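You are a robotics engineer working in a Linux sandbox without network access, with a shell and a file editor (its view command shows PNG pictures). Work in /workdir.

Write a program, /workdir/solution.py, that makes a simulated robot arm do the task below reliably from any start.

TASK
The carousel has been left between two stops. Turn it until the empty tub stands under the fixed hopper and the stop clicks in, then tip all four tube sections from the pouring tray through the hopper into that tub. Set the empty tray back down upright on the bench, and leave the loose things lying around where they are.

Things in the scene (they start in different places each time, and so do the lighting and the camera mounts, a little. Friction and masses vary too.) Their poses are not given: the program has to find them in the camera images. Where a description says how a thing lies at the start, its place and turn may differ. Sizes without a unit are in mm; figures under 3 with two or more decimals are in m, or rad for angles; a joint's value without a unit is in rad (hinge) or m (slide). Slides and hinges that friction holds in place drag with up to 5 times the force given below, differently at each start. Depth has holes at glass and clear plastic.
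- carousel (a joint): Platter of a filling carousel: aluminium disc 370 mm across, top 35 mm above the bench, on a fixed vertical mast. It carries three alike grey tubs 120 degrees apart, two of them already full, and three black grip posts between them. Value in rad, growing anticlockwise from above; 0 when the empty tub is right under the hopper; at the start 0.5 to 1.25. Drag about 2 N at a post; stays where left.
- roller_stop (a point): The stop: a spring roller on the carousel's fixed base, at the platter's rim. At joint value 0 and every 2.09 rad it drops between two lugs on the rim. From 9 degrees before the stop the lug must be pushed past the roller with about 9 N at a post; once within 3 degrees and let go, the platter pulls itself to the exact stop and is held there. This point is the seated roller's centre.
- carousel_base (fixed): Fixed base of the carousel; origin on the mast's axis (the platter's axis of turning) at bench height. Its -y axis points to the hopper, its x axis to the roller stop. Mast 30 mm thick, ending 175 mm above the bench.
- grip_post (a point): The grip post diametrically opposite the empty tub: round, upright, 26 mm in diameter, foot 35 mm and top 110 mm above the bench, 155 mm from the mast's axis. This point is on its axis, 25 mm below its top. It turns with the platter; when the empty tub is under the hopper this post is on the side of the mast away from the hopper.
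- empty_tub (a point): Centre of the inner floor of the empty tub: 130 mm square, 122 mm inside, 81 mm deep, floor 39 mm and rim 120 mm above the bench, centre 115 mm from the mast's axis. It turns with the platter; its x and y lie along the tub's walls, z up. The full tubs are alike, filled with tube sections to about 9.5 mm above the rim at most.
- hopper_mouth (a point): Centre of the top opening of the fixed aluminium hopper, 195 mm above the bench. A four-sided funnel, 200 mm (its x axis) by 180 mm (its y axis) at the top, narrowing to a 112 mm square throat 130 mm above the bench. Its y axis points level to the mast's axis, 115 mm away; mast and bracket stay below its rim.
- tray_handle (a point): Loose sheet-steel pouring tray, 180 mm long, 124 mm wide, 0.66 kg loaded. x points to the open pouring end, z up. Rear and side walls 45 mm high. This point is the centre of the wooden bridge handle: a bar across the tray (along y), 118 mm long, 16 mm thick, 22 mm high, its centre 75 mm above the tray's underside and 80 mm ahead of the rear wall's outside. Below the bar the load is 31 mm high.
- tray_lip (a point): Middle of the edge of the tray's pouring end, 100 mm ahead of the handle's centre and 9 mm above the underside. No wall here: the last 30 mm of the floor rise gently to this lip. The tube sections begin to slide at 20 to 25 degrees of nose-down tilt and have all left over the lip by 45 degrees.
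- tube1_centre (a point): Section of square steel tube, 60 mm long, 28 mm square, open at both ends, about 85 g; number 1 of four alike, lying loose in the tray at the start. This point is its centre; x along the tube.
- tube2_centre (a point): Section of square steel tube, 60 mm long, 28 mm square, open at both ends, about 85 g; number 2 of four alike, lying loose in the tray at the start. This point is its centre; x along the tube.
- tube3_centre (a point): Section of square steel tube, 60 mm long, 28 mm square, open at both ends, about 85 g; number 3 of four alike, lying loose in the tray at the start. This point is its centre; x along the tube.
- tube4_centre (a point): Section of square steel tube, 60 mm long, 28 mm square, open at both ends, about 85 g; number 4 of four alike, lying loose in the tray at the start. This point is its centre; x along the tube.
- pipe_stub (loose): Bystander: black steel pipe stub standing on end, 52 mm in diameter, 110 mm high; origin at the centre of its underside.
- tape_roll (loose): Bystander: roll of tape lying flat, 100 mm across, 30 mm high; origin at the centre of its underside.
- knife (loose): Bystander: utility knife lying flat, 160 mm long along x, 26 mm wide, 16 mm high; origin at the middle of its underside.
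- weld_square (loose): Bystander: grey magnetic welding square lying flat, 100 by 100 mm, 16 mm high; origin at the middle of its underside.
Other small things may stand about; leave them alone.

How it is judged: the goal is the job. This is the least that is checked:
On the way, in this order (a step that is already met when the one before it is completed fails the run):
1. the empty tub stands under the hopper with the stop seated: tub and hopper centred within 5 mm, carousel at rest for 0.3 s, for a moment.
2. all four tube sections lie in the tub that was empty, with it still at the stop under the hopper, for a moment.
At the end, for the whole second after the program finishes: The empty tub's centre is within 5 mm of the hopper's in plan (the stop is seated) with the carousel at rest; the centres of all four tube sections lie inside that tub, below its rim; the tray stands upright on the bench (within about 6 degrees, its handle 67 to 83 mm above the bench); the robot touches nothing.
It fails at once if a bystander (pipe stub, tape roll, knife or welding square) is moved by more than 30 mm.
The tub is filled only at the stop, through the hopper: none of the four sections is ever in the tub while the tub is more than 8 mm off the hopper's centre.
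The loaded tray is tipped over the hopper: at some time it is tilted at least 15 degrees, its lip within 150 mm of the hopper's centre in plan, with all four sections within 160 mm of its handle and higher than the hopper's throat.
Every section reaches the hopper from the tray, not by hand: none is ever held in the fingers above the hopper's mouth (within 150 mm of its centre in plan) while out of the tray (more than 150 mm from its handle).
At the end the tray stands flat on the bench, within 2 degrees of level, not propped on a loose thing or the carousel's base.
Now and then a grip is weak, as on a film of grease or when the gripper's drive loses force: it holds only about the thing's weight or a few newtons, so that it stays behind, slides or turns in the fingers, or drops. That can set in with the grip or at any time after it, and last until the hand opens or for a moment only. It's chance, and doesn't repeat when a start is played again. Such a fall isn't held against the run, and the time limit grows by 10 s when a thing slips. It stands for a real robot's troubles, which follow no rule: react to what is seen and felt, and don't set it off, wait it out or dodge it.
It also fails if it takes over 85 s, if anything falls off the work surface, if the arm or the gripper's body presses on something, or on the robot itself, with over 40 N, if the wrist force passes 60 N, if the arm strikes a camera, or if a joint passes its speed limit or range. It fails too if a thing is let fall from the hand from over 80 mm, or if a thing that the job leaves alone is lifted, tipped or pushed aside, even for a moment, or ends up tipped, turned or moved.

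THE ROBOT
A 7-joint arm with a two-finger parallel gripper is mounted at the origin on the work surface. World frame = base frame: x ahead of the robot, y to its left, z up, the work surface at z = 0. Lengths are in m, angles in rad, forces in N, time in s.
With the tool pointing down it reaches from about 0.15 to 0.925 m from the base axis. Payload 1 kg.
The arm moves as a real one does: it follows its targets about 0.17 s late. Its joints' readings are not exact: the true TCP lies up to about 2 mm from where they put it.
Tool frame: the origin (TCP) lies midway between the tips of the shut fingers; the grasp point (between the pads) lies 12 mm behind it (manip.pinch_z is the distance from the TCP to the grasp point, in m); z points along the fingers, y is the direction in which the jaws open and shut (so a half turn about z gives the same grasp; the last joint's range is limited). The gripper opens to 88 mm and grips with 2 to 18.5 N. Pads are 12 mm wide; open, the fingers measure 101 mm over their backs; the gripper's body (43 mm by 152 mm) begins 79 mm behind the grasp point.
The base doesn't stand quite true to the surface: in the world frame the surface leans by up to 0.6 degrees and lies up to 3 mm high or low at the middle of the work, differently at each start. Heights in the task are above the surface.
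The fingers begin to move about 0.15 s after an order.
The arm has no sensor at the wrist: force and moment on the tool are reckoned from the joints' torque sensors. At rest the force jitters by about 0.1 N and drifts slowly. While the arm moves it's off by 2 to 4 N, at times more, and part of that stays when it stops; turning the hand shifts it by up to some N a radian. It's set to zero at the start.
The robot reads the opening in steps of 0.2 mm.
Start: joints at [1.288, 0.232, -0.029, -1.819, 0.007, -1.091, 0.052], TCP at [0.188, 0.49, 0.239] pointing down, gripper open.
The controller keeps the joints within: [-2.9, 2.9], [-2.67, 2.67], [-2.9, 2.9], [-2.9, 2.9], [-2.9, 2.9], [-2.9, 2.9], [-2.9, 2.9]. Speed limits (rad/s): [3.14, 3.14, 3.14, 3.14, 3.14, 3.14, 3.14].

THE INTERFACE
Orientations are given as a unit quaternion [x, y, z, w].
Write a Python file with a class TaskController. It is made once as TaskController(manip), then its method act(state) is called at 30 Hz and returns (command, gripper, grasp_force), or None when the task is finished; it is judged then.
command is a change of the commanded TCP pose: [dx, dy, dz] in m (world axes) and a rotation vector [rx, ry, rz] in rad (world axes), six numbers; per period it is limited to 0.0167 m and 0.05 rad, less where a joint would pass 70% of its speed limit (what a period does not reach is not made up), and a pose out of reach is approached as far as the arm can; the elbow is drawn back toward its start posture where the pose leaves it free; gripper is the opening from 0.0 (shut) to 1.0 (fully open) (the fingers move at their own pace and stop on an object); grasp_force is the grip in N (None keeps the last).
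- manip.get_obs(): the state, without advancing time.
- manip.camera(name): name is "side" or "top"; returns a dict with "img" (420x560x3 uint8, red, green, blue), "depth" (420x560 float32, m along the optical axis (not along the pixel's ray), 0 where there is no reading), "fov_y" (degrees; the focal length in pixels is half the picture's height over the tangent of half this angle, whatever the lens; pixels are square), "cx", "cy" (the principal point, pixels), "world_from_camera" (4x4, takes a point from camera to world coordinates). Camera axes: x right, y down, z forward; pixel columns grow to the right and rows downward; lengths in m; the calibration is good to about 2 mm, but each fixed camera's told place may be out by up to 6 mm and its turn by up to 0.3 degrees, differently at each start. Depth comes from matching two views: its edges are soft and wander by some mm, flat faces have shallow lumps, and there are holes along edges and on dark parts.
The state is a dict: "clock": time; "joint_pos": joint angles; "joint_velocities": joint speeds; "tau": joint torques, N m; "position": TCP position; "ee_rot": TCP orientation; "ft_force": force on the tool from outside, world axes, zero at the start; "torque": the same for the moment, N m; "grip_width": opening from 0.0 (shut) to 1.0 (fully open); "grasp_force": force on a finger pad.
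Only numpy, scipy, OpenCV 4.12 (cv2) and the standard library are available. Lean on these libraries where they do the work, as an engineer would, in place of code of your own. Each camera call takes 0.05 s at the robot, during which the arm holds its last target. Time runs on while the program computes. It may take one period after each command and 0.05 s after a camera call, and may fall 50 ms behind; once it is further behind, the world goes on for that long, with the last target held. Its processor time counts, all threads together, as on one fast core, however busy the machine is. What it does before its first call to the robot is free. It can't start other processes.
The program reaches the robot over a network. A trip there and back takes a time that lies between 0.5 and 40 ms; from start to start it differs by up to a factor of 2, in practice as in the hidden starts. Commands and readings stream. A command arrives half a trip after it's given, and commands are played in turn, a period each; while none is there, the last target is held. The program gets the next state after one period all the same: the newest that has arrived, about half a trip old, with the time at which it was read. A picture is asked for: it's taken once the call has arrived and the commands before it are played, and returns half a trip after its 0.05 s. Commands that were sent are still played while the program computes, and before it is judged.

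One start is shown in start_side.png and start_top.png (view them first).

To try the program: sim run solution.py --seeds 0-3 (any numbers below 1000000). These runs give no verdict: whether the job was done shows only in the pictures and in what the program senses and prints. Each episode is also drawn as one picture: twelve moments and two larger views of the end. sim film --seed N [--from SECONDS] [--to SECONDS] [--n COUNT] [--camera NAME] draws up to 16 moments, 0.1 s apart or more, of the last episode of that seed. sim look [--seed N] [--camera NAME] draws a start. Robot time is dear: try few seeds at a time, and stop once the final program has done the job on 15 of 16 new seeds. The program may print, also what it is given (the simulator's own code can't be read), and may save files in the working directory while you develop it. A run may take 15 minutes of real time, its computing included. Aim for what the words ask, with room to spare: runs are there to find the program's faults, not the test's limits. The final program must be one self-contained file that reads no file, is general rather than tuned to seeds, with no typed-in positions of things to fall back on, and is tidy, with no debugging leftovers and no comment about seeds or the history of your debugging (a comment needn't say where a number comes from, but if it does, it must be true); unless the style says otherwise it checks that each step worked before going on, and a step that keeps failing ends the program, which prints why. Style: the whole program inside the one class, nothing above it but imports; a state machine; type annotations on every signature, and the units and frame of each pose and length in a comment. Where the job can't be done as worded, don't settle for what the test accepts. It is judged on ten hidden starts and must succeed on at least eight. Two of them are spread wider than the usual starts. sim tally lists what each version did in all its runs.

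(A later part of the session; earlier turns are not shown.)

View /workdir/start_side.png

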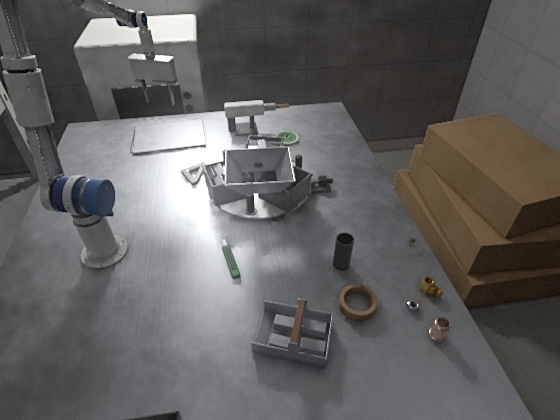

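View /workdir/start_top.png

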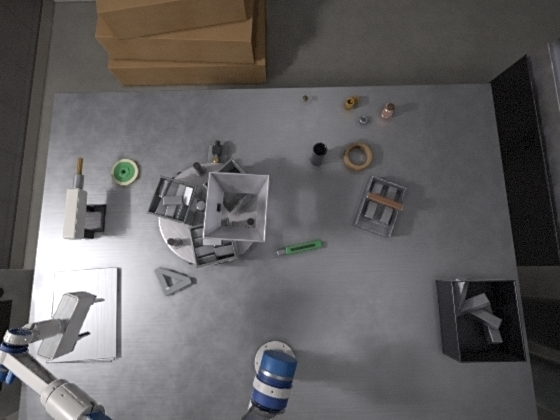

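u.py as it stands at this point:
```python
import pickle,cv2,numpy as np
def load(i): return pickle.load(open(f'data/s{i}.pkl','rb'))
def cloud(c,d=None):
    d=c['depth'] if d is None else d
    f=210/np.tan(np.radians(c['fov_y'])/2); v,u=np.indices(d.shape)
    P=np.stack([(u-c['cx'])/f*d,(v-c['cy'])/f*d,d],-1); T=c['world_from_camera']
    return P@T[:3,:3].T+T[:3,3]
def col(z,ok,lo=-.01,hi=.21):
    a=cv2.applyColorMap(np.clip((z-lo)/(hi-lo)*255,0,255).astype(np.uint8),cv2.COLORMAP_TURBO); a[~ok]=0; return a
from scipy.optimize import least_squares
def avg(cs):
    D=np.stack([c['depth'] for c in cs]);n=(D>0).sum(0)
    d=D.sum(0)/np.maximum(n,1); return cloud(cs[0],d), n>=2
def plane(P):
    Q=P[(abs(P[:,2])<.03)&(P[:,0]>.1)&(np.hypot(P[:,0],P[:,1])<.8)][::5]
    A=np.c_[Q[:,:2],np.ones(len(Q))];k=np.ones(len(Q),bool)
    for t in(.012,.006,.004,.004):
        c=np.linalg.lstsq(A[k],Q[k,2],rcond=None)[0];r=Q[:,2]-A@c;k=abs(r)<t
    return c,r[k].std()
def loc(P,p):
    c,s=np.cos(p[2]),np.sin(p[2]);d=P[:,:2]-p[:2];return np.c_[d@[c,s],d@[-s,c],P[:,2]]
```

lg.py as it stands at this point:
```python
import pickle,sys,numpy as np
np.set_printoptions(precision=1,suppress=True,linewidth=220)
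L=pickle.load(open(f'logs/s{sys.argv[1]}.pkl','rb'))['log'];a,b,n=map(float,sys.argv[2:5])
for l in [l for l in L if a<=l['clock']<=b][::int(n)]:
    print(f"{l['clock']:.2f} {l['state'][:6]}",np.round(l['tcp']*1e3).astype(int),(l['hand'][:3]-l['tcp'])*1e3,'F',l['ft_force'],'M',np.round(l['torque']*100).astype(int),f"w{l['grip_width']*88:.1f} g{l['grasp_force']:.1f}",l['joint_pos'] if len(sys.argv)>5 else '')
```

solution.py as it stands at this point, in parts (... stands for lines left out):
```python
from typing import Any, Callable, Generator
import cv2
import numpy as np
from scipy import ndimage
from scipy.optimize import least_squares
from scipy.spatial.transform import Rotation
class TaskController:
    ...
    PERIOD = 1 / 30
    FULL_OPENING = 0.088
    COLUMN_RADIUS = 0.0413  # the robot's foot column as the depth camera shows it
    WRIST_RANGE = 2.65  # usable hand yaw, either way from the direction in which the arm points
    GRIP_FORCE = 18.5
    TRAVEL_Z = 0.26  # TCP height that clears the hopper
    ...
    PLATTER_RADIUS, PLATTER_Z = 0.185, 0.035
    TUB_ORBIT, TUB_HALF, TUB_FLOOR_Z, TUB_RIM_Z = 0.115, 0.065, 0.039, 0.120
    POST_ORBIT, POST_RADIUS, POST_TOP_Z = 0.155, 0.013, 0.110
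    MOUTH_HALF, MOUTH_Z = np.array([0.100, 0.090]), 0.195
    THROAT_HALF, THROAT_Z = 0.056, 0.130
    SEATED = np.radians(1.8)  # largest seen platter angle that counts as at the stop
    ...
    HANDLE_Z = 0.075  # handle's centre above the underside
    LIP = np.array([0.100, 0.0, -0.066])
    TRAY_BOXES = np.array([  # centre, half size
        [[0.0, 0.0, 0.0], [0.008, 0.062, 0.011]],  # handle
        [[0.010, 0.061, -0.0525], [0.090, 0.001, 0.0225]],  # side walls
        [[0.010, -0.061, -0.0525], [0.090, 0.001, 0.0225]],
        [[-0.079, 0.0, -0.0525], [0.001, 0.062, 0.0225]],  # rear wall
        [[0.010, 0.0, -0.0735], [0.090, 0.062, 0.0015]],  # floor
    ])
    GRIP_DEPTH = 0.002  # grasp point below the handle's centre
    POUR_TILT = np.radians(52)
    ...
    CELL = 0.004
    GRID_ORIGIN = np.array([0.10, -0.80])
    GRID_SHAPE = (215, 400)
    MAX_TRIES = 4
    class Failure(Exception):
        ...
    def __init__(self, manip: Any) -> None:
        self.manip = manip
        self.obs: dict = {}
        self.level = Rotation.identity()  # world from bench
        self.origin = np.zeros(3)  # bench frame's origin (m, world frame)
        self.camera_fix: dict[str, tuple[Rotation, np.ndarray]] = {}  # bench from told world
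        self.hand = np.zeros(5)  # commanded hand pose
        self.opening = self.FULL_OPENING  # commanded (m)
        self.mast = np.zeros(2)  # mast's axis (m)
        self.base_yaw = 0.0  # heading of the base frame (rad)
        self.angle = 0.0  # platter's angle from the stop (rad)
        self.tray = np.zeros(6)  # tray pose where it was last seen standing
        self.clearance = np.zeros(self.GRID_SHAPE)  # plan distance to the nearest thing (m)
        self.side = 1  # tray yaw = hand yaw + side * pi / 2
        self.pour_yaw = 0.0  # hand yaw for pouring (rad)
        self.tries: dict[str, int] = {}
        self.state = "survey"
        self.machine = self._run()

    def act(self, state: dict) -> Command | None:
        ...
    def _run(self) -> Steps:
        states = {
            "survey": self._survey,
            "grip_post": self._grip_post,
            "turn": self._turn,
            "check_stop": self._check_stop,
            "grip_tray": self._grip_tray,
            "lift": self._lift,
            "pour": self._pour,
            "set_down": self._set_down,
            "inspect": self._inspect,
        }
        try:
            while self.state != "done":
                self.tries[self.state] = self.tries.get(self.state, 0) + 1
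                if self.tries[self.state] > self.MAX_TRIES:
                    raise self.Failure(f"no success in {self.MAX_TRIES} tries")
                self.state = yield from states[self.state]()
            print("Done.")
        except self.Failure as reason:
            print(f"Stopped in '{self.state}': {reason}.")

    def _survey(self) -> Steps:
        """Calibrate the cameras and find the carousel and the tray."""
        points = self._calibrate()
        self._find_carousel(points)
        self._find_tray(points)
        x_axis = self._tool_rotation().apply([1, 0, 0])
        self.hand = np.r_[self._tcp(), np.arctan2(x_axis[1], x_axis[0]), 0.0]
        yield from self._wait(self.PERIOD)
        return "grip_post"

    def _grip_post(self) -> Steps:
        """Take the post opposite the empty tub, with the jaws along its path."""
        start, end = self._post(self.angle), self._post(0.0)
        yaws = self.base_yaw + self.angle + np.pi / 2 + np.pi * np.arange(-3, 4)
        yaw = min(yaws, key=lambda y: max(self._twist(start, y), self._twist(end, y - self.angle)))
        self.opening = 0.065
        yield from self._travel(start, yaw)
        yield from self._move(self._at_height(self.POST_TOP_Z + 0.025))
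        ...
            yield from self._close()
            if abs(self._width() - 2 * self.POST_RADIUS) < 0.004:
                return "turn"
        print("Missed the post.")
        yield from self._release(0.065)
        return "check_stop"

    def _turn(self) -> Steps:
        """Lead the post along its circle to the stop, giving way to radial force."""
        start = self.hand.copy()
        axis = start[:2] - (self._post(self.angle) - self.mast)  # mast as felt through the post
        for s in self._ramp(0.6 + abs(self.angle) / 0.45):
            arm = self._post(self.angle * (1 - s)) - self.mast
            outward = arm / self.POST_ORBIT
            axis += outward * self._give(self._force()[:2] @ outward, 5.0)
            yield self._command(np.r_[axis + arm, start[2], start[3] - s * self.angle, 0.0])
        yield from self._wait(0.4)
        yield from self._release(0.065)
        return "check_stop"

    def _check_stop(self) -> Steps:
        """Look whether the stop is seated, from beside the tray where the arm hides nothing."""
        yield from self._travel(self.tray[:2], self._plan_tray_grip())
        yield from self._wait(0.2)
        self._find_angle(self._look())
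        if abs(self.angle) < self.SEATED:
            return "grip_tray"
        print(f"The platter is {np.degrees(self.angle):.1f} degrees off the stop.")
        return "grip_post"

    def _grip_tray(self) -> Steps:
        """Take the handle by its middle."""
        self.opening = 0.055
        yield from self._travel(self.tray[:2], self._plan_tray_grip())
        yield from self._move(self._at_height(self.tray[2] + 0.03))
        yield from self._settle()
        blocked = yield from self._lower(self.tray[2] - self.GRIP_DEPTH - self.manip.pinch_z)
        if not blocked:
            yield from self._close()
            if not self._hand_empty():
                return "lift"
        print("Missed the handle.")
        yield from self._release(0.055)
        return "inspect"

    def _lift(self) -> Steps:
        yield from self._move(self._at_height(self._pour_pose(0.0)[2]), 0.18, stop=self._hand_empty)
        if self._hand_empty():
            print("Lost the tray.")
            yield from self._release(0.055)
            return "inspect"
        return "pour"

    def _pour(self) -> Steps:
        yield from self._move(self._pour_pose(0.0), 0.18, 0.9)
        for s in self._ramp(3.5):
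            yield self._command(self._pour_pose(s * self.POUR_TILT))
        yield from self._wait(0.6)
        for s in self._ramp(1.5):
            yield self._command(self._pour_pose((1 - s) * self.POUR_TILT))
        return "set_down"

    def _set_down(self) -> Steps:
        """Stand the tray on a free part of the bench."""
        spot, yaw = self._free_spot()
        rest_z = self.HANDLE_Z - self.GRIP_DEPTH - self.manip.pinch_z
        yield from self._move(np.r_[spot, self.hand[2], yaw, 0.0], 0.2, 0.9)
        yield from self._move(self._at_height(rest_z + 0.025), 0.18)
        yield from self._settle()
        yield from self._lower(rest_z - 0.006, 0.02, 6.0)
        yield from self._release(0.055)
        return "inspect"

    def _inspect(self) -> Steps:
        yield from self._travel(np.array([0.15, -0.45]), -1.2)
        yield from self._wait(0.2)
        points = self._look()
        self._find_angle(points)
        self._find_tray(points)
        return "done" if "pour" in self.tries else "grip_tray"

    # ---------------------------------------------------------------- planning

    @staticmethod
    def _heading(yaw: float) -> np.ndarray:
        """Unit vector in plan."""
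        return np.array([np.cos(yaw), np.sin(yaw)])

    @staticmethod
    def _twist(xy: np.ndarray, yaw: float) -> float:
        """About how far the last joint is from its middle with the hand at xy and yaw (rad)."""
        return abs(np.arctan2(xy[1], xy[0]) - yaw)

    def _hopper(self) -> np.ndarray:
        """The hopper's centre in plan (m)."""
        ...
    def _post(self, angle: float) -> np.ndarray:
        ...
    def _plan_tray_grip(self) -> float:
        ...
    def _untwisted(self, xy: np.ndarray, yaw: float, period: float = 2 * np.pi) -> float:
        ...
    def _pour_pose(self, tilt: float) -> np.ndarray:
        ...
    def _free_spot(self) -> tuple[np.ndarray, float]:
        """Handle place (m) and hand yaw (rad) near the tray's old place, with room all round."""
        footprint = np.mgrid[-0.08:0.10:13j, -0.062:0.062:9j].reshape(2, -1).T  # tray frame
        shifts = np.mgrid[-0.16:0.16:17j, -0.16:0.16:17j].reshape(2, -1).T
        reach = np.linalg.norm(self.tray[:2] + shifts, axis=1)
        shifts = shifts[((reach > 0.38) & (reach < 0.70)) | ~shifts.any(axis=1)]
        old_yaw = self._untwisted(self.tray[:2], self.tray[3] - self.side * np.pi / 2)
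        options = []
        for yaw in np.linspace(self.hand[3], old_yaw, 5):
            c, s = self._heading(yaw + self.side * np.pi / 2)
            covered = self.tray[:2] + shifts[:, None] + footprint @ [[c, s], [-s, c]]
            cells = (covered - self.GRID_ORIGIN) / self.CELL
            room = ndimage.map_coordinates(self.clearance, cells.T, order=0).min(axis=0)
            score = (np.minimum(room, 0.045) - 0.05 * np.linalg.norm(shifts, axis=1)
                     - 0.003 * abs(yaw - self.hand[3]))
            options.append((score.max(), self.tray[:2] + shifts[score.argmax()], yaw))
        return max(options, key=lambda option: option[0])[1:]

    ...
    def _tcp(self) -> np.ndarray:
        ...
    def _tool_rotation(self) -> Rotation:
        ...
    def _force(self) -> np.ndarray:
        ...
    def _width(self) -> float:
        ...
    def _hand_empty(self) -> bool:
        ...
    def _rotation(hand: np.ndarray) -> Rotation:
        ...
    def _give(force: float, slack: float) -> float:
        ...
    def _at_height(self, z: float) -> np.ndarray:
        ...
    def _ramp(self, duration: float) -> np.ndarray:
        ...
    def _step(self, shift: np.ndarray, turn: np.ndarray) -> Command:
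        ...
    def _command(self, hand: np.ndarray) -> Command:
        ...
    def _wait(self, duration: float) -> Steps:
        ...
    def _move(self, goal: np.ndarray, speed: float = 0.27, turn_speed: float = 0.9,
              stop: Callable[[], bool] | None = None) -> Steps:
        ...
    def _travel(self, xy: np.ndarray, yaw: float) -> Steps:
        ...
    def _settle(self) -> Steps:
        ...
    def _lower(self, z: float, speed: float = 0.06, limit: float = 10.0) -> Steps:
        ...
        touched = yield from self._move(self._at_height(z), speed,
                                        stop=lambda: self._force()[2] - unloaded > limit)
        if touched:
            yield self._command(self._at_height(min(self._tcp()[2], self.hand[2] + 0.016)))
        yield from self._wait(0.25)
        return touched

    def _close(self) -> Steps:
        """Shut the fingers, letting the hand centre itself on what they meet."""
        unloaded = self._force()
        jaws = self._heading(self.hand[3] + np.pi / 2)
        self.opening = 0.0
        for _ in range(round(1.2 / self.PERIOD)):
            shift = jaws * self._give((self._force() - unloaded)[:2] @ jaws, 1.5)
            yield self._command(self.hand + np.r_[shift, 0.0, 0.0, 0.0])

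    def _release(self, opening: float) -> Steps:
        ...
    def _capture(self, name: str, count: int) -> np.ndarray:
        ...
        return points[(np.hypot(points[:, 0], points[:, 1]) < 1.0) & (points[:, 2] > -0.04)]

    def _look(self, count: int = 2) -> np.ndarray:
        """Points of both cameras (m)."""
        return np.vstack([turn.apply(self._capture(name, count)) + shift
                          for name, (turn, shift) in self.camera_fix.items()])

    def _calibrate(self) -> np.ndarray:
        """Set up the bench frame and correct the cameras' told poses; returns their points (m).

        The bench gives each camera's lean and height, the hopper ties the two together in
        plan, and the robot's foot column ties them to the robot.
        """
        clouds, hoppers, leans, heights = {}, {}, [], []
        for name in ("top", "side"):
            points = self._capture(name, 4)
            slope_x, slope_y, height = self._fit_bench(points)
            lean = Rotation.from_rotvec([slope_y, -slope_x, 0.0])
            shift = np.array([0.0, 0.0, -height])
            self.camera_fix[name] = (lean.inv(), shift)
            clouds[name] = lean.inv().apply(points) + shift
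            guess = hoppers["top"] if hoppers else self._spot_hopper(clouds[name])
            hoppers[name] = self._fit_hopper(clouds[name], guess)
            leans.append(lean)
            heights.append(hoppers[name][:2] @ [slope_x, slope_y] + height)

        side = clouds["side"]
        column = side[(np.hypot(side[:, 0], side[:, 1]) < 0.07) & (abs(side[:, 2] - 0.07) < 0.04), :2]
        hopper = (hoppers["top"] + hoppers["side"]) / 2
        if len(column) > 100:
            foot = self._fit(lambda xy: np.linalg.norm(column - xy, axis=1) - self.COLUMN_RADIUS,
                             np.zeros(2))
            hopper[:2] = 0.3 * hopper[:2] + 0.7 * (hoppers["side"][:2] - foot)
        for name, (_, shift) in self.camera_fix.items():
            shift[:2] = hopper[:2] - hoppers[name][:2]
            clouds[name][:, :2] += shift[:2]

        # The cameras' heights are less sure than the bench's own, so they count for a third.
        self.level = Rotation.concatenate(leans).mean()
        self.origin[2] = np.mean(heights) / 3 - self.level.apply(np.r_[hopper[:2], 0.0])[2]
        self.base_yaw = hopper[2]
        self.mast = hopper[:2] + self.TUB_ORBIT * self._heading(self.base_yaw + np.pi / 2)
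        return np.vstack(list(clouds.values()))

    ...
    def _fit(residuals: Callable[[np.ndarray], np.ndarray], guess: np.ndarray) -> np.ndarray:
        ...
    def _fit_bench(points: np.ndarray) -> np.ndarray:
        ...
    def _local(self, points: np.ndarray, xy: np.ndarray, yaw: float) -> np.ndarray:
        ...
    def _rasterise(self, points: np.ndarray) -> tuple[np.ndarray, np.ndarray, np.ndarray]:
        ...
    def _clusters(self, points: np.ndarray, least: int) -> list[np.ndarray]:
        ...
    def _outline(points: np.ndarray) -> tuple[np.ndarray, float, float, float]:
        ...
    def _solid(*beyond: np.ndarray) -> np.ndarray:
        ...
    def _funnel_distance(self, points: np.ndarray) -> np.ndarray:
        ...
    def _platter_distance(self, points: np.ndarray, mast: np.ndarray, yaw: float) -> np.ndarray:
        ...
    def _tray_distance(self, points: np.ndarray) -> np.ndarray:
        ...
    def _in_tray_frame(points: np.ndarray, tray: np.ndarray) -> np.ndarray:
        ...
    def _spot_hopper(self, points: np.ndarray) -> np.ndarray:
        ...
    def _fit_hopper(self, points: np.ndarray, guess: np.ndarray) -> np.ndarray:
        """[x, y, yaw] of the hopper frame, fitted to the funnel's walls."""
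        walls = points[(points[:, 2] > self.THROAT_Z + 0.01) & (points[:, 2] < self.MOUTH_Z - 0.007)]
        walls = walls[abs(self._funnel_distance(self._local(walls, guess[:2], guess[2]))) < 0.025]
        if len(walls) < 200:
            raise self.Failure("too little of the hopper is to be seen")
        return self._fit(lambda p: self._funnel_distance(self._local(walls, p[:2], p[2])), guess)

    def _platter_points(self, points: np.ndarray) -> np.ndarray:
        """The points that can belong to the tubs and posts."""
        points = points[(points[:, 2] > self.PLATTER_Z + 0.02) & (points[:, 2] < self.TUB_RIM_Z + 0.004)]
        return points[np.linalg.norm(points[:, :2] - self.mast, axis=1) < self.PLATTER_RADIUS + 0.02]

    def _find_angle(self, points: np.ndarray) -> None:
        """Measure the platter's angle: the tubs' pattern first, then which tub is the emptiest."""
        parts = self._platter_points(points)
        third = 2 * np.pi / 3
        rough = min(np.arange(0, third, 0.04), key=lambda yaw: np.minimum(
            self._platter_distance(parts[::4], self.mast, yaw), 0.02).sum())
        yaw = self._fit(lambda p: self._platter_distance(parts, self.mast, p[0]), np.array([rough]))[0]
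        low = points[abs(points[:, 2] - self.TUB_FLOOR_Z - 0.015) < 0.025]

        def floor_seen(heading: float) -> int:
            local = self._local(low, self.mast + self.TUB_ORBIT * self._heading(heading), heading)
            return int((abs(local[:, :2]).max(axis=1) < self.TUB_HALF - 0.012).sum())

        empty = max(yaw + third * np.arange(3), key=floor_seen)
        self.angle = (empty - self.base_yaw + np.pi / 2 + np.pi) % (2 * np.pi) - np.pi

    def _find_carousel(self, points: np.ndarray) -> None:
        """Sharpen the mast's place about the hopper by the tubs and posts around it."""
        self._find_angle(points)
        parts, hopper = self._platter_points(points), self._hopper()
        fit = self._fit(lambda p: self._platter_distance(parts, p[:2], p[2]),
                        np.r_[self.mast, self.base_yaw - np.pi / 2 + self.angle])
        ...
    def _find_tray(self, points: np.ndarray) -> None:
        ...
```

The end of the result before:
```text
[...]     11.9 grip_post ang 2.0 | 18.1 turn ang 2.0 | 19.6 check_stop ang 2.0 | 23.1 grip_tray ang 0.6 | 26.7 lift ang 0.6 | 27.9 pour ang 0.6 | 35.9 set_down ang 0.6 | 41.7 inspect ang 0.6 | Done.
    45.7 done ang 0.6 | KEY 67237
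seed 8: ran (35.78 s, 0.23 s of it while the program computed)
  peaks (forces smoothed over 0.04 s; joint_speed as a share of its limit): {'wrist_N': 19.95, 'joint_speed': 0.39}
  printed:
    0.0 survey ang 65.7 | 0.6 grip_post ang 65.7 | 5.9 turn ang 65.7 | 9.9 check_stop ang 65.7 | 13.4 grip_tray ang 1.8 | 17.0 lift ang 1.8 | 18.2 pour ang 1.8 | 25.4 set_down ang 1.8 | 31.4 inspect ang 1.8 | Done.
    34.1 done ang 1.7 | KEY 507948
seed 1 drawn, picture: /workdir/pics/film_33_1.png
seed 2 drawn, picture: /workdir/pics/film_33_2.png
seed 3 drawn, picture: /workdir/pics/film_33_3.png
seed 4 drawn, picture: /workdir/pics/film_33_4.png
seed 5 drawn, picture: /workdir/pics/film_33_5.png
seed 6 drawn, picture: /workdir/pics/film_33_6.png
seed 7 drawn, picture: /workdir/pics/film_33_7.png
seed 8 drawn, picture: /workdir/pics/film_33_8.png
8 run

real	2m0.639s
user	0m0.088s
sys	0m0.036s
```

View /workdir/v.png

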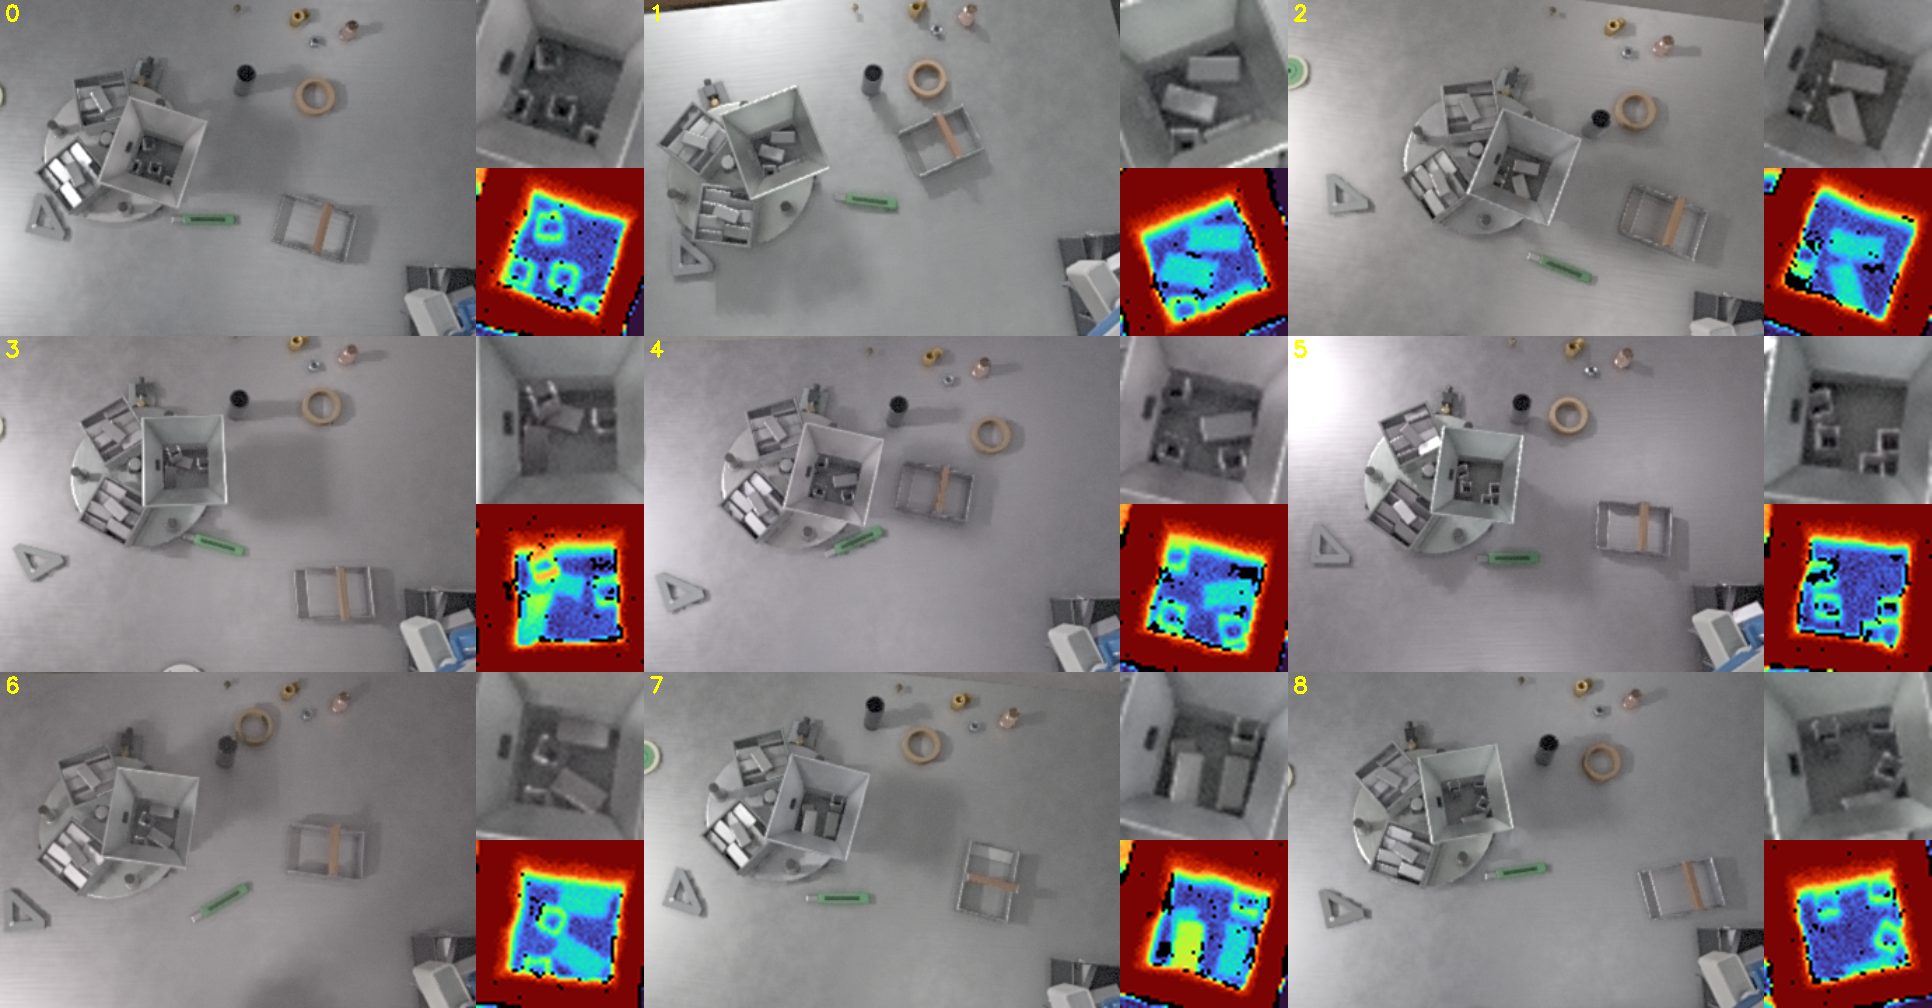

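```bash
cd /workdir; cat > tn.py <<'E'
from u import *
import sys
np.set_printoptions(precision=1,suppress=True,linewidth=220)
A=np.array([20,14,12,11,10,9,8,7,6,5,4,3,2,1,0]);print(A)
for i in sys.argv[1:]:
    D=pickle.load(open(f'logs/s{i}.pkl','rb'));v=D['v'];L=D['log']
    k=[j for j,l in enumerate(L) if l['state']=='turn' and l['op']==0 and l['clock']<13]
    a=np.array([np.degrees(np.arctan2(*(L[j]['tcp'][:2]-v['mast'])[::-1])-v['base_yaw'])-90 for j in k])
    ah=np.degrees(np.arctan2(*(L[k[-1]]['hand'][:2]-v['mast'])[::-1])-v['base_yaw'])-90
    th=np.radians(a)+v['base_yaw'];F=np.array([L[j]['ft_force'] for j in k])-L[k[-1]+14]['ft_force'];ft=-(F[:,0]*np.cos(th)+F[:,1]*np.sin(th))
    print(i,np.interp(-A,-a,ft),f'end {a[-1]:.1f} cmd {ah:.1f} F {ft[-1]:.1f} w {L[k[-1]]["grip_width"]*88:.1f}',F[-1])
    for s in('turn','lift','pour','set_down'):
        g=np.array([(l['grasp_force'],l['grip_width']*88) for l in L if l['state']==s and l['op']==0])
        if len(g) and (g[:,0].min()<17 or np.ptp(g[:,1])>.5): print('    ',s,g.min(0),g.max(0))
    print('    qmax',np.abs([l['joint_pos'] for l in L]).max(0))
E
python3 tn.py 0 1 2 3 4 5 6 7 8; python3 lg.py 7 17.5 20 4
```

```text
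[20 14 12 11 10  9  8  7  6  5  4  3  2  1  0]
0 [ 5.3  4.9  5.4  5.2  4.8 17.3 15.3 13.  11.2 10.5  8.5  7.2  5.9  4.6  4.9] end 0.9 cmd 0.1 F 4.9 w 25.7 [-5.4 -1.2  9.2]
    qmax [1.3 0.6 0.4 2.1 0.6 1.7 2.3]
1 [ 4.5  4.5  4.7  4.7  4.4  4.3 16.1 13.  11.2 10.3  9.6  7.   6.   5.7  5.7] end 1.6 cmd 0.4 F 5.7 w 25.7 [-4.9 -3.2 10.9]
    qmax [1.3 0.6 0.5 2.1 0.9 1.4 1.9]
2 [ 3.6  3.7  3.4  3.4 12.7 11.7  9.4  7.6  6.   5.2  3.8  2.4  0.3  9.9  9.9] end 1.5 cmd -0.0 F 9.9 w 25.7 [-11.4  -5.   -1.1]
    qmax [1.3 0.6 0.5 2.2 0.8 1.5 2.6]
3 [ 3.9  3.6  4.7  4.3  4.2  4.5 15.4 12.2  9.6  7.3  6.7  6.1  4.7  3.4  3. ] end 0.0 cmd 0.2 F 3.0 w 25.7 [-2.9 -1.4  2.4]
    qmax [1.3 0.6 0.5 2.1 0.9 1.4 1.7]
4 [ 4.4  2.9  2.7  2.9  3.5  3.6 15.8 12.1 10.   9.   8.4  7.2  5.5  3.8  3.5] end -0.0 cmd 0.0 F 4.5 w 25.7 [-5.4 -2.7  0.9]
    qmax [1.3 0.7 0.5 2.  0.7 1.6 1.9]
5 [ 4.9  4.8  5.3  5.7  5.1  4.7  7.3 16.4 13.2 11.7 10.7  9.2  8.1  7.5  7.5] end 1.8 cmd -0.4 F 7.5 w 25.7 [-7.6 -0.4  6.6]
    qmax [1.3 0.6 0.5 1.9 0.8 1.5 2.3]
6 [ 3.7  4.4  4.5  4.3  4.5 16.4 13.9 11.4  9.6  8.6  7.2  6.1  4.3  3.7  7.3] end 0.6 cmd 0.2 F 7.3 w 25.7 [-7.6 -1.5  9.3]
    qmax [1.3 0.7 0.4 2.  0.7 1.6 1.9]
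7 [ 5.3  5.4  5.2  4.6  4.7  4.9  4.8 18.6 15.2 13.9 12.4  9.9  9.6  8.5  8.5] end 1.6 cmd -0.5 F 8.5 w 25.7 [-8.6  0.4 11.5]
    qmax [1.3 0.6 0.4 2.  0.2 2.  2.2]
8 [ 7.   5.9  4.8  4.9  5.2  5.4 16.6 13.8 12.  10.6  8.8  6.5  5.8  6.   6. ] end 1.9 cmd -0.0 F 6.0 w 25.7 [-5.6 -2.3  2.9]
    qmax [1.3 0.6 0.4 2.2 0.9 1.3 1.9]
17.52 grip_p [576 310  72] [-1.6  0.5  1.1] F [ 4.1  0.3 -4.8] M [  6 -61  16] w25.7 g18.5 
17.65 grip_p [576 310  72] [-1.4  0.5  1.1] F [ 3.9  0.3 -4.6] M [  7 -61  15] w25.7 g18.5 
17.78 grip_p [576 310  72] [-1.2  0.5  1.1] F [ 4.   0.3 -4.9] M [  4 -63  15] w25.7 g18.5 
17.92 grip_p [576 310  72] [-1.   0.5  1.1] F [ 3.9  0.4 -4.9] M [  5 -65  14] w25.7 g18.5 
18.05 grip_p [576 310  72] [-0.9  0.4  1.1] F [ 3.8  0.3 -4.7] M [  5 -64  13] w25.7 g18.5 
18.18 turn [576 310  72] [-0.5  0.4  1.1] F [ 3.8  0.2 -4.8] M [  5 -65  13] w25.7 g18.5 
18.32 turn [576 310  72] [0.5 0.2 1.1] F [ 3.8  0.2 -5. ] M [  4 -67  17] w25.7 g18.5 
18.45 turn [576 310  72] [2.  0.  1.1] F [ 2.6 -0.3 -4.4] M [ -4 -56  30] w25.7 g18.5 
18.58 turn [576 310  72] [ 3.5 -0.2  1.1] F [-0.5 -1.2 -2. ] M [-22 -15  57] w25.7 g18.5 
18.72 turn [576 310  72] [ 4.3 -0.3  1.1] F [-4.4 -1.9  1.3] M [-31  49  58] w25.7 g18.5 
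18.85 turn [578 310  72] [ 2.9 -0.1  1.1] F [-3.2 -1.6 -0.1] M [-30  39  41] w25.7 g18.5 
18.98 turn [579 309  72] [1.4 0.1 1.1] F [-3.6 -1.8 -0.4] M [-31  51  27] w25.7 g18.5 
19.12 turn [580 309  72] [1.1 0.1 1.1] F [-4.  -2.1 -0.5] M [-37  58  23] w25.7 g18.5 
19.25 turn [580 309  72] [0.9 0.1 1.1] F [-4.  -2.  -0.6] M [-35  62  15] w25.7 g18.5 
19.38 turn [580 309  72] [0.7 0.1 1.1] F [-4.3 -1.9 -0.9] M [-34  66  11] w25.9 g6.0 
19.52 turn [583 310  74] [-2.3 -1.  -0.3] F [-0.3 -0.4 -1.3] M [-12  -1   3] w44.3 g0.0 
19.65 check_ [583 310  74] [-1.8 -0.8  0.3] F [-0.8  0.  -1.3] M [-7  4  5] w62.9 g0.0 
19.78 check_ [582 310  74] [-1.2 -0.6 16.1] F [-0.3 -0.  -1.4] M [-7 -1  1] w64.8 g0.0 
19.92 check_ [579 309  80] [ 1.6  0.8 43.9] F [-0.7  0.2 -1.6] M [-4  4  2] w65.0 g0.0
```

```bash
cd /workdir; cat > ed.py <<'E'
import re
def load(): return open('solution.py').read()
def method(s,name,new):
    m=re.search(r'^    def '+name+r'\(.*?(?=^    def |^    @|^    # ---|\Z)',s,re.S|re.M);assert m,name
    return s[:m.start()]+(new.strip('\n')+'\n\n' if new else '')+s[m.end():]
def rep(s,a,b):
    assert s.count(a)==1,(a,s.count(a));return s.replace(a,b)
def save(s): open('solution.py','w').write(s.rstrip()+'\n')
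E
cat > e1.py <<'E'
from ed import *
s=load()
s=method(s,'_survey','''
    def _survey(self) -> Steps:
        """Calibrate the cameras and find the carousel and the tray."""
        self._calibrate()
        self._find_carousel()
        self._find_tray()
        self._map_bench()
        self.tray_home = self.tray[:2].copy()
        x_axis = self._tool_rotation().apply([1, 0, 0])
        self.hand = np.r_[self._tcp(), np.arctan2(x_axis[1], x_axis[0]), 0.0]
        yield from self._wait(self.PERIOD)
        return "grip_post"
''')
s=method(s,'_turn','''
    def _turn(self) -> Steps:
        """Lead the post along its circle, then creep on until the roller is felt to seat."""
        start, gripped_at = self.hand.copy(), self._tcp()[:2]
        offset = start[:2] - self._post(self.angle)  # hand's target from the seen post (m)

        def lead(angle: float) -> TaskController.Command:
            outward = self._heading(self.base_yaw + np.pi / 2 + angle)
            offset[:] += outward * self._give(self._force()[:2] @ outward, 5.0)
            yaw = start[3] + angle - self.angle
            return self._command(np.r_[self._post(angle) + offset, start[2], yaw, 0.0])

        for s in self._ramp(0.6 + abs(self.angle) / 0.45):
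            yield lead(self.angle * (1 - s))

        # The arm gives under the drag, so the platter lags the target by a few degrees.
        sense = np.sign(self.angle)
        onward = sense * self._heading(self.base_yaw)
        goal = gripped_at + self._post(0.0) - self._post(self.angle)
        easiest = np.inf
        for extra in np.radians(np.arange(0.0, 6.0, 0.08)):
            resistance = -self._force()[:2] @ onward
            easiest = min(easiest, resistance)
            beyond = (self._tcp()[:2] - goal) @ onward / self.POST_ORBIT
            if beyond > np.radians(0.8) or (beyond > -np.radians(2) and resistance > easiest + 4.0):
                break
            yield lead(-sense * extra)
        yield from self._move(np.r_[self._tcp()[:2], self.hand[2:]])
        yield from self._release(0.065)
        return "check_stop"
''')
s=method(s,'_check_stop','''
    def _check_stop(self) -> Steps:
        """Look whether the stop is seated, from above the tray where the arm hides little."""
        yield from self._travel(self.tray[:2], self._plan_tray_grip())
        yield from self._look()
        self._find_angle()
        if abs(self.angle) < self.SEATED:
            return "grip_tray"
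        print(f"The platter is {np.degrees(self.angle):.1f} degrees off the stop.")
        return "grip_post"
''')
s=method(s,'_lift','''
    def _lift(self) -> Steps:
        """Raise the tray; if the grip gives, put it straight back."""
        rest_z = self.hand[2]
        if (yield from self._move(self._at_height(self._pour_pose(0.0)[2]), 0.15, stop=self._grip_weak)):
            print("The grip gave way while lifting.")
            yield from self._put_down(rest_z)
            return "inspect"
        return "pour" if self.loaded else "set_down"
''')
s=method(s,'_pour','''
    def _pour(self) -> Steps:
        """Bring the lip over the hopper and tip the tray about it; break off if the grip gives."""
        if not (yield from self._move(self._pour_pose(0.0), 0.18, stop=self._grip_weak)):
            for s in self._ramp(3.2).tolist() + [1.0] * 15:
                if self._grip_weak():
                    break
                yield self._command(self._pour_pose(s * self.POUR_TILT))
            tilt = abs(self.hand[4])
            for s in self._ramp(0.2 + tilt / 0.8):
                yield self._command(self._pour_pose((1 - s) * tilt))
        if self._grip_weak():
            print("The grip gave way at the hopper.")
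        return "set_down"
''')
s=method(s,'_set_down','''
    def _set_down(self) -> Steps:
        """Stand the tray on a free part of the bench."""
        spot, yaw = self._free_spot()
        yield from self._move(np.r_[spot, self.hand[2], yaw, 0.0], 0.2, stop=self._hand_empty)
        yield from self._put_down(self.HANDLE_Z - self.GRIP_DEPTH - self.manip.pinch_z)
        return "inspect"
''')
s=method(s,'_inspect','''
    def _inspect(self) -> Steps:
        """Swing the arm out of the view and see what is left to do."""
        tray_bearing = np.arctan2(self.tray_home[1], self.tray_home[0])
        away = np.sign(tray_bearing - np.arctan2(self.mast[1], self.mast[0]))
        bearing = tray_bearing + 0.9 * away
        yield from self._travel(0.35 * self._heading(bearing), np.clip(self.hand[3], bearing - 2, bearing + 2))
        yield from self._look()
        self._find_angle()
        self._find_tray()
        print("tray", np.round(self.tray[2], 4), np.degrees(self.tray[4:]).round(1), self.dbg, "high", len(self._above_rim()))
        return "grip_tray" if self.loaded else "done"
''')
s=rep(s,'''    @staticmethod
    def _rotation(''','''    def _grip_weak(self) -> bool:
        """Whether the handle is lost, no longer squeezed, or prying the fingers apart."""
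        return self.obs["grasp_force"] < self.GRIP_FORCE / 2 or abs(self._width() - 0.016) > 0.003

    @staticmethod
    def _rotation(''')
s=rep(s,'''    def _close(self)''','''    def _put_down(self, rest_z: float) -> Steps:
        """Lower what is held until it rests, expected at TCP height rest_z (m), and let go."""
        hanging = self._force()[2]
        yield from self._move(self._at_height(min(self.hand[2], rest_z + 0.02)), 0.18,
                              stop=lambda: self._hand_empty() or self._force()[2] > hanging + 10.0)
        if not self._hand_empty():
            yield from self._lower(rest_z - 0.008, 0.025, 7.0)
        yield from self._release(0.055)

    def _close(self)''')
s=method(s,'_look','''
    def _look(self) -> Steps:
        """Let the arm come to rest and take new views with both cameras."""
        yield from self._wait(0.2)
        for name, (turn, shift) in self.camera_fix.items():
            self.views[name] = turn.apply(self._capture(name, 3)) + shift

    def _points(self) -> np.ndarray:
        """The points of both cameras' last views (m)."""
        return np.vstack(list(self.views.values()))
''')
s=rep(s,'def _calibrate(self) -> np.ndarray:','def _calibrate(self) -> None:')
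s=rep(s,"Set up the bench frame and correct the cameras' told poses; returns their points (m).","Take the first views, set up the bench frame and correct the cameras' told poses.")
s=rep(s,"        return np.vstack(list(clouds.values()))\n","        self.views = clouds\n")
s=rep(s,'def _find_angle(self, points: np.ndarray)','def _find_angle(self)')
s=rep(s,'''        parts = self._platter_points(points)
        third''','''        points, parts = self._points(), self._platter_points()
        third''')
s=rep(s,'''_platter_points(self, points: np.ndarray) -> np.ndarray:
        """The points that can belong to the tubs and posts."""
''','''_platter_points(self) -> np.ndarray:
        """The points that can belong to the tubs and posts."""
        points = self._points()
''')
s=method(s,'_find_carousel','''
    def _find_carousel(self) -> None:
        """Sharpen the mast's bearing from the hopper by the tubs and posts around it."""
        self._find_angle()
        parts, hopper = self._platter_points(), self._hopper()
        fit = self._fit(lambda p: self._platter_distance(parts, p[:2], p[2]),
                        np.r_[self.mast, self.base_yaw - np.pi / 2 + self.angle])
        toward = fit[:2] - hopper
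        self.base_yaw = np.arctan2(-toward[0], toward[1])
        self.mast = hopper + self.TUB_ORBIT * self._heading(self.base_yaw + np.pi / 2)
        self._find_angle()
''')
s=method(s,'_find_tray','''
    def _fit_tray(self, points: np.ndarray, guess: np.ndarray) -> tuple[int, np.ndarray]:
        """The number of points that lie on the tray, and its pose fitted to them."""
        near = points[np.linalg.norm(points - guess[:3], axis=1) < 0.14][::2]
        pose = self._fit(lambda p: self._tray_distance(self._in_tray_frame(near, p)), guess)
        return int((abs(self._tray_distance(self._in_tray_frame(near, pose))) < 0.004).sum()), pose

    def _find_tray(self) -> None:
        """Find the tray by its handle and walls, and see whether sections lie in it."""
        points = self._points()
        points = points[(points[:, 2] > 0.02)
                        & (np.linalg.norm(points[:, :2] - self.mast, axis=1) > self.PLATTER_RADIUS + 0.015)]
        fits = []
        for bar in self._clusters(points[abs(points[:, 2] - self.HANDLE_Z - 0.015) < 0.023], 40):
            centre, length, width, yaw = self._outline(bar)
            if 0.10 < length < 0.16 and width < 0.045:
                fits += [self._fit_tray(points, np.r_[centre, self.HANDLE_Z, yaw + quarter, 0.0, 0.0])
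                         for quarter in (-np.pi / 2, np.pi / 2)]
        if not fits:
            raise self.Failure("no upright tray is to be seen")
        self.tray = max(fits, key=lambda fit: fit[0])[1]
        inside = abs(self._in_tray_frame(self.views["top"], self.tray) - [0.015, 0.0, -0.042])
        n = (inside < [0.08, 0.046, 0.009]).all(axis=1) & (abs(self._in_tray_frame(self.views["top"], self.tray)[:, 0]) > 0.025)
        self.dbg = ([f[0] for f in fits], n.sum())
        self.loaded = n.sum() > 25

    def _map_bench(self) -> None:
        """Map how far each place on the bench is from its edge and from all but the tray."""
        points = self.views["top"]
        raised = points[(points[:, 2] > 0.009) & (points[:, 2] < self.MOUTH_Z + 0.01)]
        local = self._in_tray_frame(raised, self.tray)
        others = raised[(abs(local[:, :2] - [0.01, 0.0]) > [0.104, 0.076]).any(axis=1)]
        occupied = self._rasterise(np.vstack(self._clusters(others, 12)))[0] > 0
        seen = ndimage.binary_closing(self._rasterise(points)[0], iterations=6)
        self.clearance = ndimage.distance_transform_edt(seen & ~occupied) * self.CELL

    def _above_rim(self) -> np.ndarray:
        """Points (m) of whatever stands above the tub's rim inside the hopper."""
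        points = self.views["top"]
        points = points[(points[:, 2] > self.TUB_RIM_Z + 0.012) & (points[:, 2] < self.MOUTH_Z + 0.03)]
        return points[self._funnel_distance(self._local(points, self._hopper(), self.base_yaw)) < -0.011]
''')
s=rep(s,'''        self.clearance = np.zeros''','''        self.tray_home = np.zeros(2)  # where the handle stood at first (m)
        self.loaded = True  # whether sections were seen in the tray
        self.views: dict[str, np.ndarray] = {}  # each camera's last points (m)
        self.clearance = np.zeros''')
s=s.replace("self.tray[:2] + shifts","self.tray_home + shifts").replace("old_yaw = self._untwisted(self.tray[:2]","old_yaw = self._untwisted(self.tray_home")
save(s)
E
python3 e1.py; cat > off.py <<'E'
from u import *
import time,sys,glob
from solution import TaskController as T
np.set_printoptions(precision=1,suppress=True,linewidth=200)
class M:
    pinch_z=.0115
    def __init__(s,d): s.d=d;s.i=0
    def camera(s,n): s.i+=1;return s.d[n][s.i%len(s.d[n])]
def replay(i,states=('inspect','end')):
    D=pickle.load(open(f'logs/s{i}.pkl','rb'));g=lambda st:{n:[x[3] for x in D['shots'] if x[1] in st and x[2]==n][-4:] for n in('top','side')}
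    m=M(g(['survey']));c=T(m);c.act(D['log'][0]);m.d=g(states);list(c._look());return c
if __name__=='__main__':
  for i in range(24):
    d=load(i);c=T(M(d));t=time.process_time();c.act(d['s']);t=time.process_time()-t
    g=c._plan_tray_grip();c.hand[3]=c.pour_yaw;sp,y=c._free_spot()
    print(i,f'{t:.2f}',np.degrees([c.base_yaw,c.angle]),c.tray[:3]*1e3,np.degrees(c.tray[3:]),getattr(c,'dbg',''),c.loaded,(sp-c.tray[:2])*100)
  for i in sys.argv[1:]:
    c=replay(i);c._find_tray();print(i,c.tray[:3]*1e3,np.degrees(c.tray[3:]),getattr(c,'dbg',''),c.loaded,len(c._above_rim()))
  P=c.views['top'];P=P[(P[:,1]<-.4)&(P[:,0]<.3)&(P[:,2]<.24)];print(np.percentile(P[:,2],[90,99,99.9])*1e3)
E
OMP_NUM_THREADS=1 python3 off.py 0 1 2 3 4 5 6 7 8
```

```text
0 0.43 [-17.1  63.9] [ 461.2 -212.5  100.8] [198.4  -0.1   0.6] ([1029, 1102], np.int64(0)) False [0. 0.]
1 0.28 [16.  41.3] [ 537.2 -209.5  101.7] [-10.3  -0.2  -0.5] ([1025, 975], np.int64(0)) False [0. 0.]
2 0.28 [-14.5  54.9] [ 468.5 -410.6  100. ] [260.4  -1.   -0. ] ([998, 1128], np.int64(0)) False [0. 0.]
3 0.27 [ 3.1 32.3] [ 408.7 -262.9  100.7] [28.1  0.4 -0.6] ([1222, 1151], np.int64(0)) False [ 0. -4.]
4 0.28 [-14.6  54.9] [ 390.8 -351.9  101.3] [40.2 -0.3  0.4] ([1252, 1133], np.int64(0)) False [0. 0.]
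5 0.36 [-8.8 29. ] [ 466.6 -344.    99.8] [-76.2  -0.9   0.1] ([234, 243, 1049, 927], np.int64(0)) False [0. 0.]
6 0.29 [-9.  61.9] [ 606.5 -227.1   99.9] [35.4  0.6  0.2] ([1040, 945], np.int64(0)) False [-2.  0.]
7 0.27 [-9.1 41.3] [ 561.3 -325.3  101.4] [241.4  -0.    0.7] ([880, 952], np.int64(0)) False [-6.  6.]
8 0.38 [10.1 65.7] [ 479.1 -369.6  100.3] [44.   0.6 -0.2] ([243, 273, 1293, 1162], np.int64(0)) False [0. 0.]
9 0.27 [ 9.1 59.9] [ 626.9 -232.9  101.1] [176.9  -0.2   0.9] ([997, 1080], np.int64(0)) False [0. 0.]
10 0.40 [-12.   50.4] [ 435.1 -248.2   99.8] [-51.5  -0.6   0.5] ([1070, 973], np.int64(0)) False [2. 0.]
11 0.40 [-16.3  35.4] [ 455.1 -277.4  100.6] [149.9   0.2   0. ] ([1024, 1126], np.int64(0)) False [-4.  0.]
12 0.26 [-11.2  43.8] [ 541.6 -286.8  100.6] [137.1  -0.2   0.7] ([974, 1068], np.int64(0)) False [0. 0.]
13 0.30 [ 8.4 52. ] [ 546.6 -273.9  100.5] [70.2  0.6  0.2] ([910, 782], np.int64(0)) False [0. 0.]
14 0.27 [13.  55.6] [ 558.6 -226.2  100. ] [-87.6  -0.5   0.5] ([903, 817], np.int64(0)) False [-4. -2.]
15 0.35 [-15.8  53.4] [ 542.  -296.5  100.3] [260.   -0.8  -0.9] ([860, 919], np.int64(0)) False [-8.  0.]
16 0.28 [-5.1 55.1] [ 441.1 -373.1  101. ] [229.6  -0.1   0.2] ([1179, 1281], np.int64(0)) False [0. 0.]
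17 0.28 [-4.7 37.9] [ 464.2 -289.6  100.3] [122.    0.3  -0.3] ([945, 1064], np.int64(0)) False [-10.   0.]
18 0.27 [-14.5  70.2] [ 403.4 -398.8  101. ] [-58.3   0.4   0.4] ([1256, 1125], np.int64(0)) False [0. 0.]
19 0.24 [-15.  42.] [ 615.5 -224.4  100.5] [-84.3  -0.2   0.4] ([907, 834], np.int64(0)) False [0. 0.]
20 0.25 [ 1. 46.] [ 418.4 -303.5  100.3] [-55.   0.  -0.] ([1144, 1018], np.int64(0)) False [ 0. -2.]
21 0.26 [-14.   55.4] [ 520.4 -271.8   99.8] [-75.7  -0.4  -0.1] ([998, 891], np.int64(0)) False [ 4. -6.]
22 0.37 [ 5.4 47.9] [ 557.5 -348.8  100.9] [-54.6  -1.4  -0. ] ([1078, 833], np.int64(1)) False [0. 0.]
23 0.46 [-13.3  56.5] [ 513.8 -422.9  100.2] [257.9  -2.    0.3] ([802, 980], np.int64(0)) False [ 0. -2.]
0 [ 340.8 -335.3   73.9] [73.6 -0.  -0.1] ([809, 570], np.int64(3)) False 0
1 [ 540.2 -309.5   74.1] [106.3  -0.3   0. ] ([556, 774], np.int64(8)) False 0
2 [ 412.1 -472.    74.1] [75.8 -1.4  0.4] ([742, 652], np.int64(6)) False 0
3 [ 248.8 -384.    75.1] [94.   0.3 -1.1] ([632, 861], np.int64(2)) False 0
4 [ 532.8 -290.8   73.5] [75.7  0.5 -0.1] ([681, 487], np.int64(0)) False 0
5 [ 405.9 -424.4   74.5] [81.8  0.3 -0.2] ([798, 593], np.int64(11)) False 0
6 [ 468.9 -366.9   74.2] [81.7  0.8 -0.9] ([797, 534], np.int64(1)) False 0
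7 [ 422.7 -386.    74.6] [-8.1 -2.1 -1.1] ([907, 772], np.int64(0)) False 0
8 [ 359.3 -529.6   74.6] [100.4   0.3  -0.1] ([579, 654], np.int64(13)) False 0
[ 72.3 115.  168.6]
```

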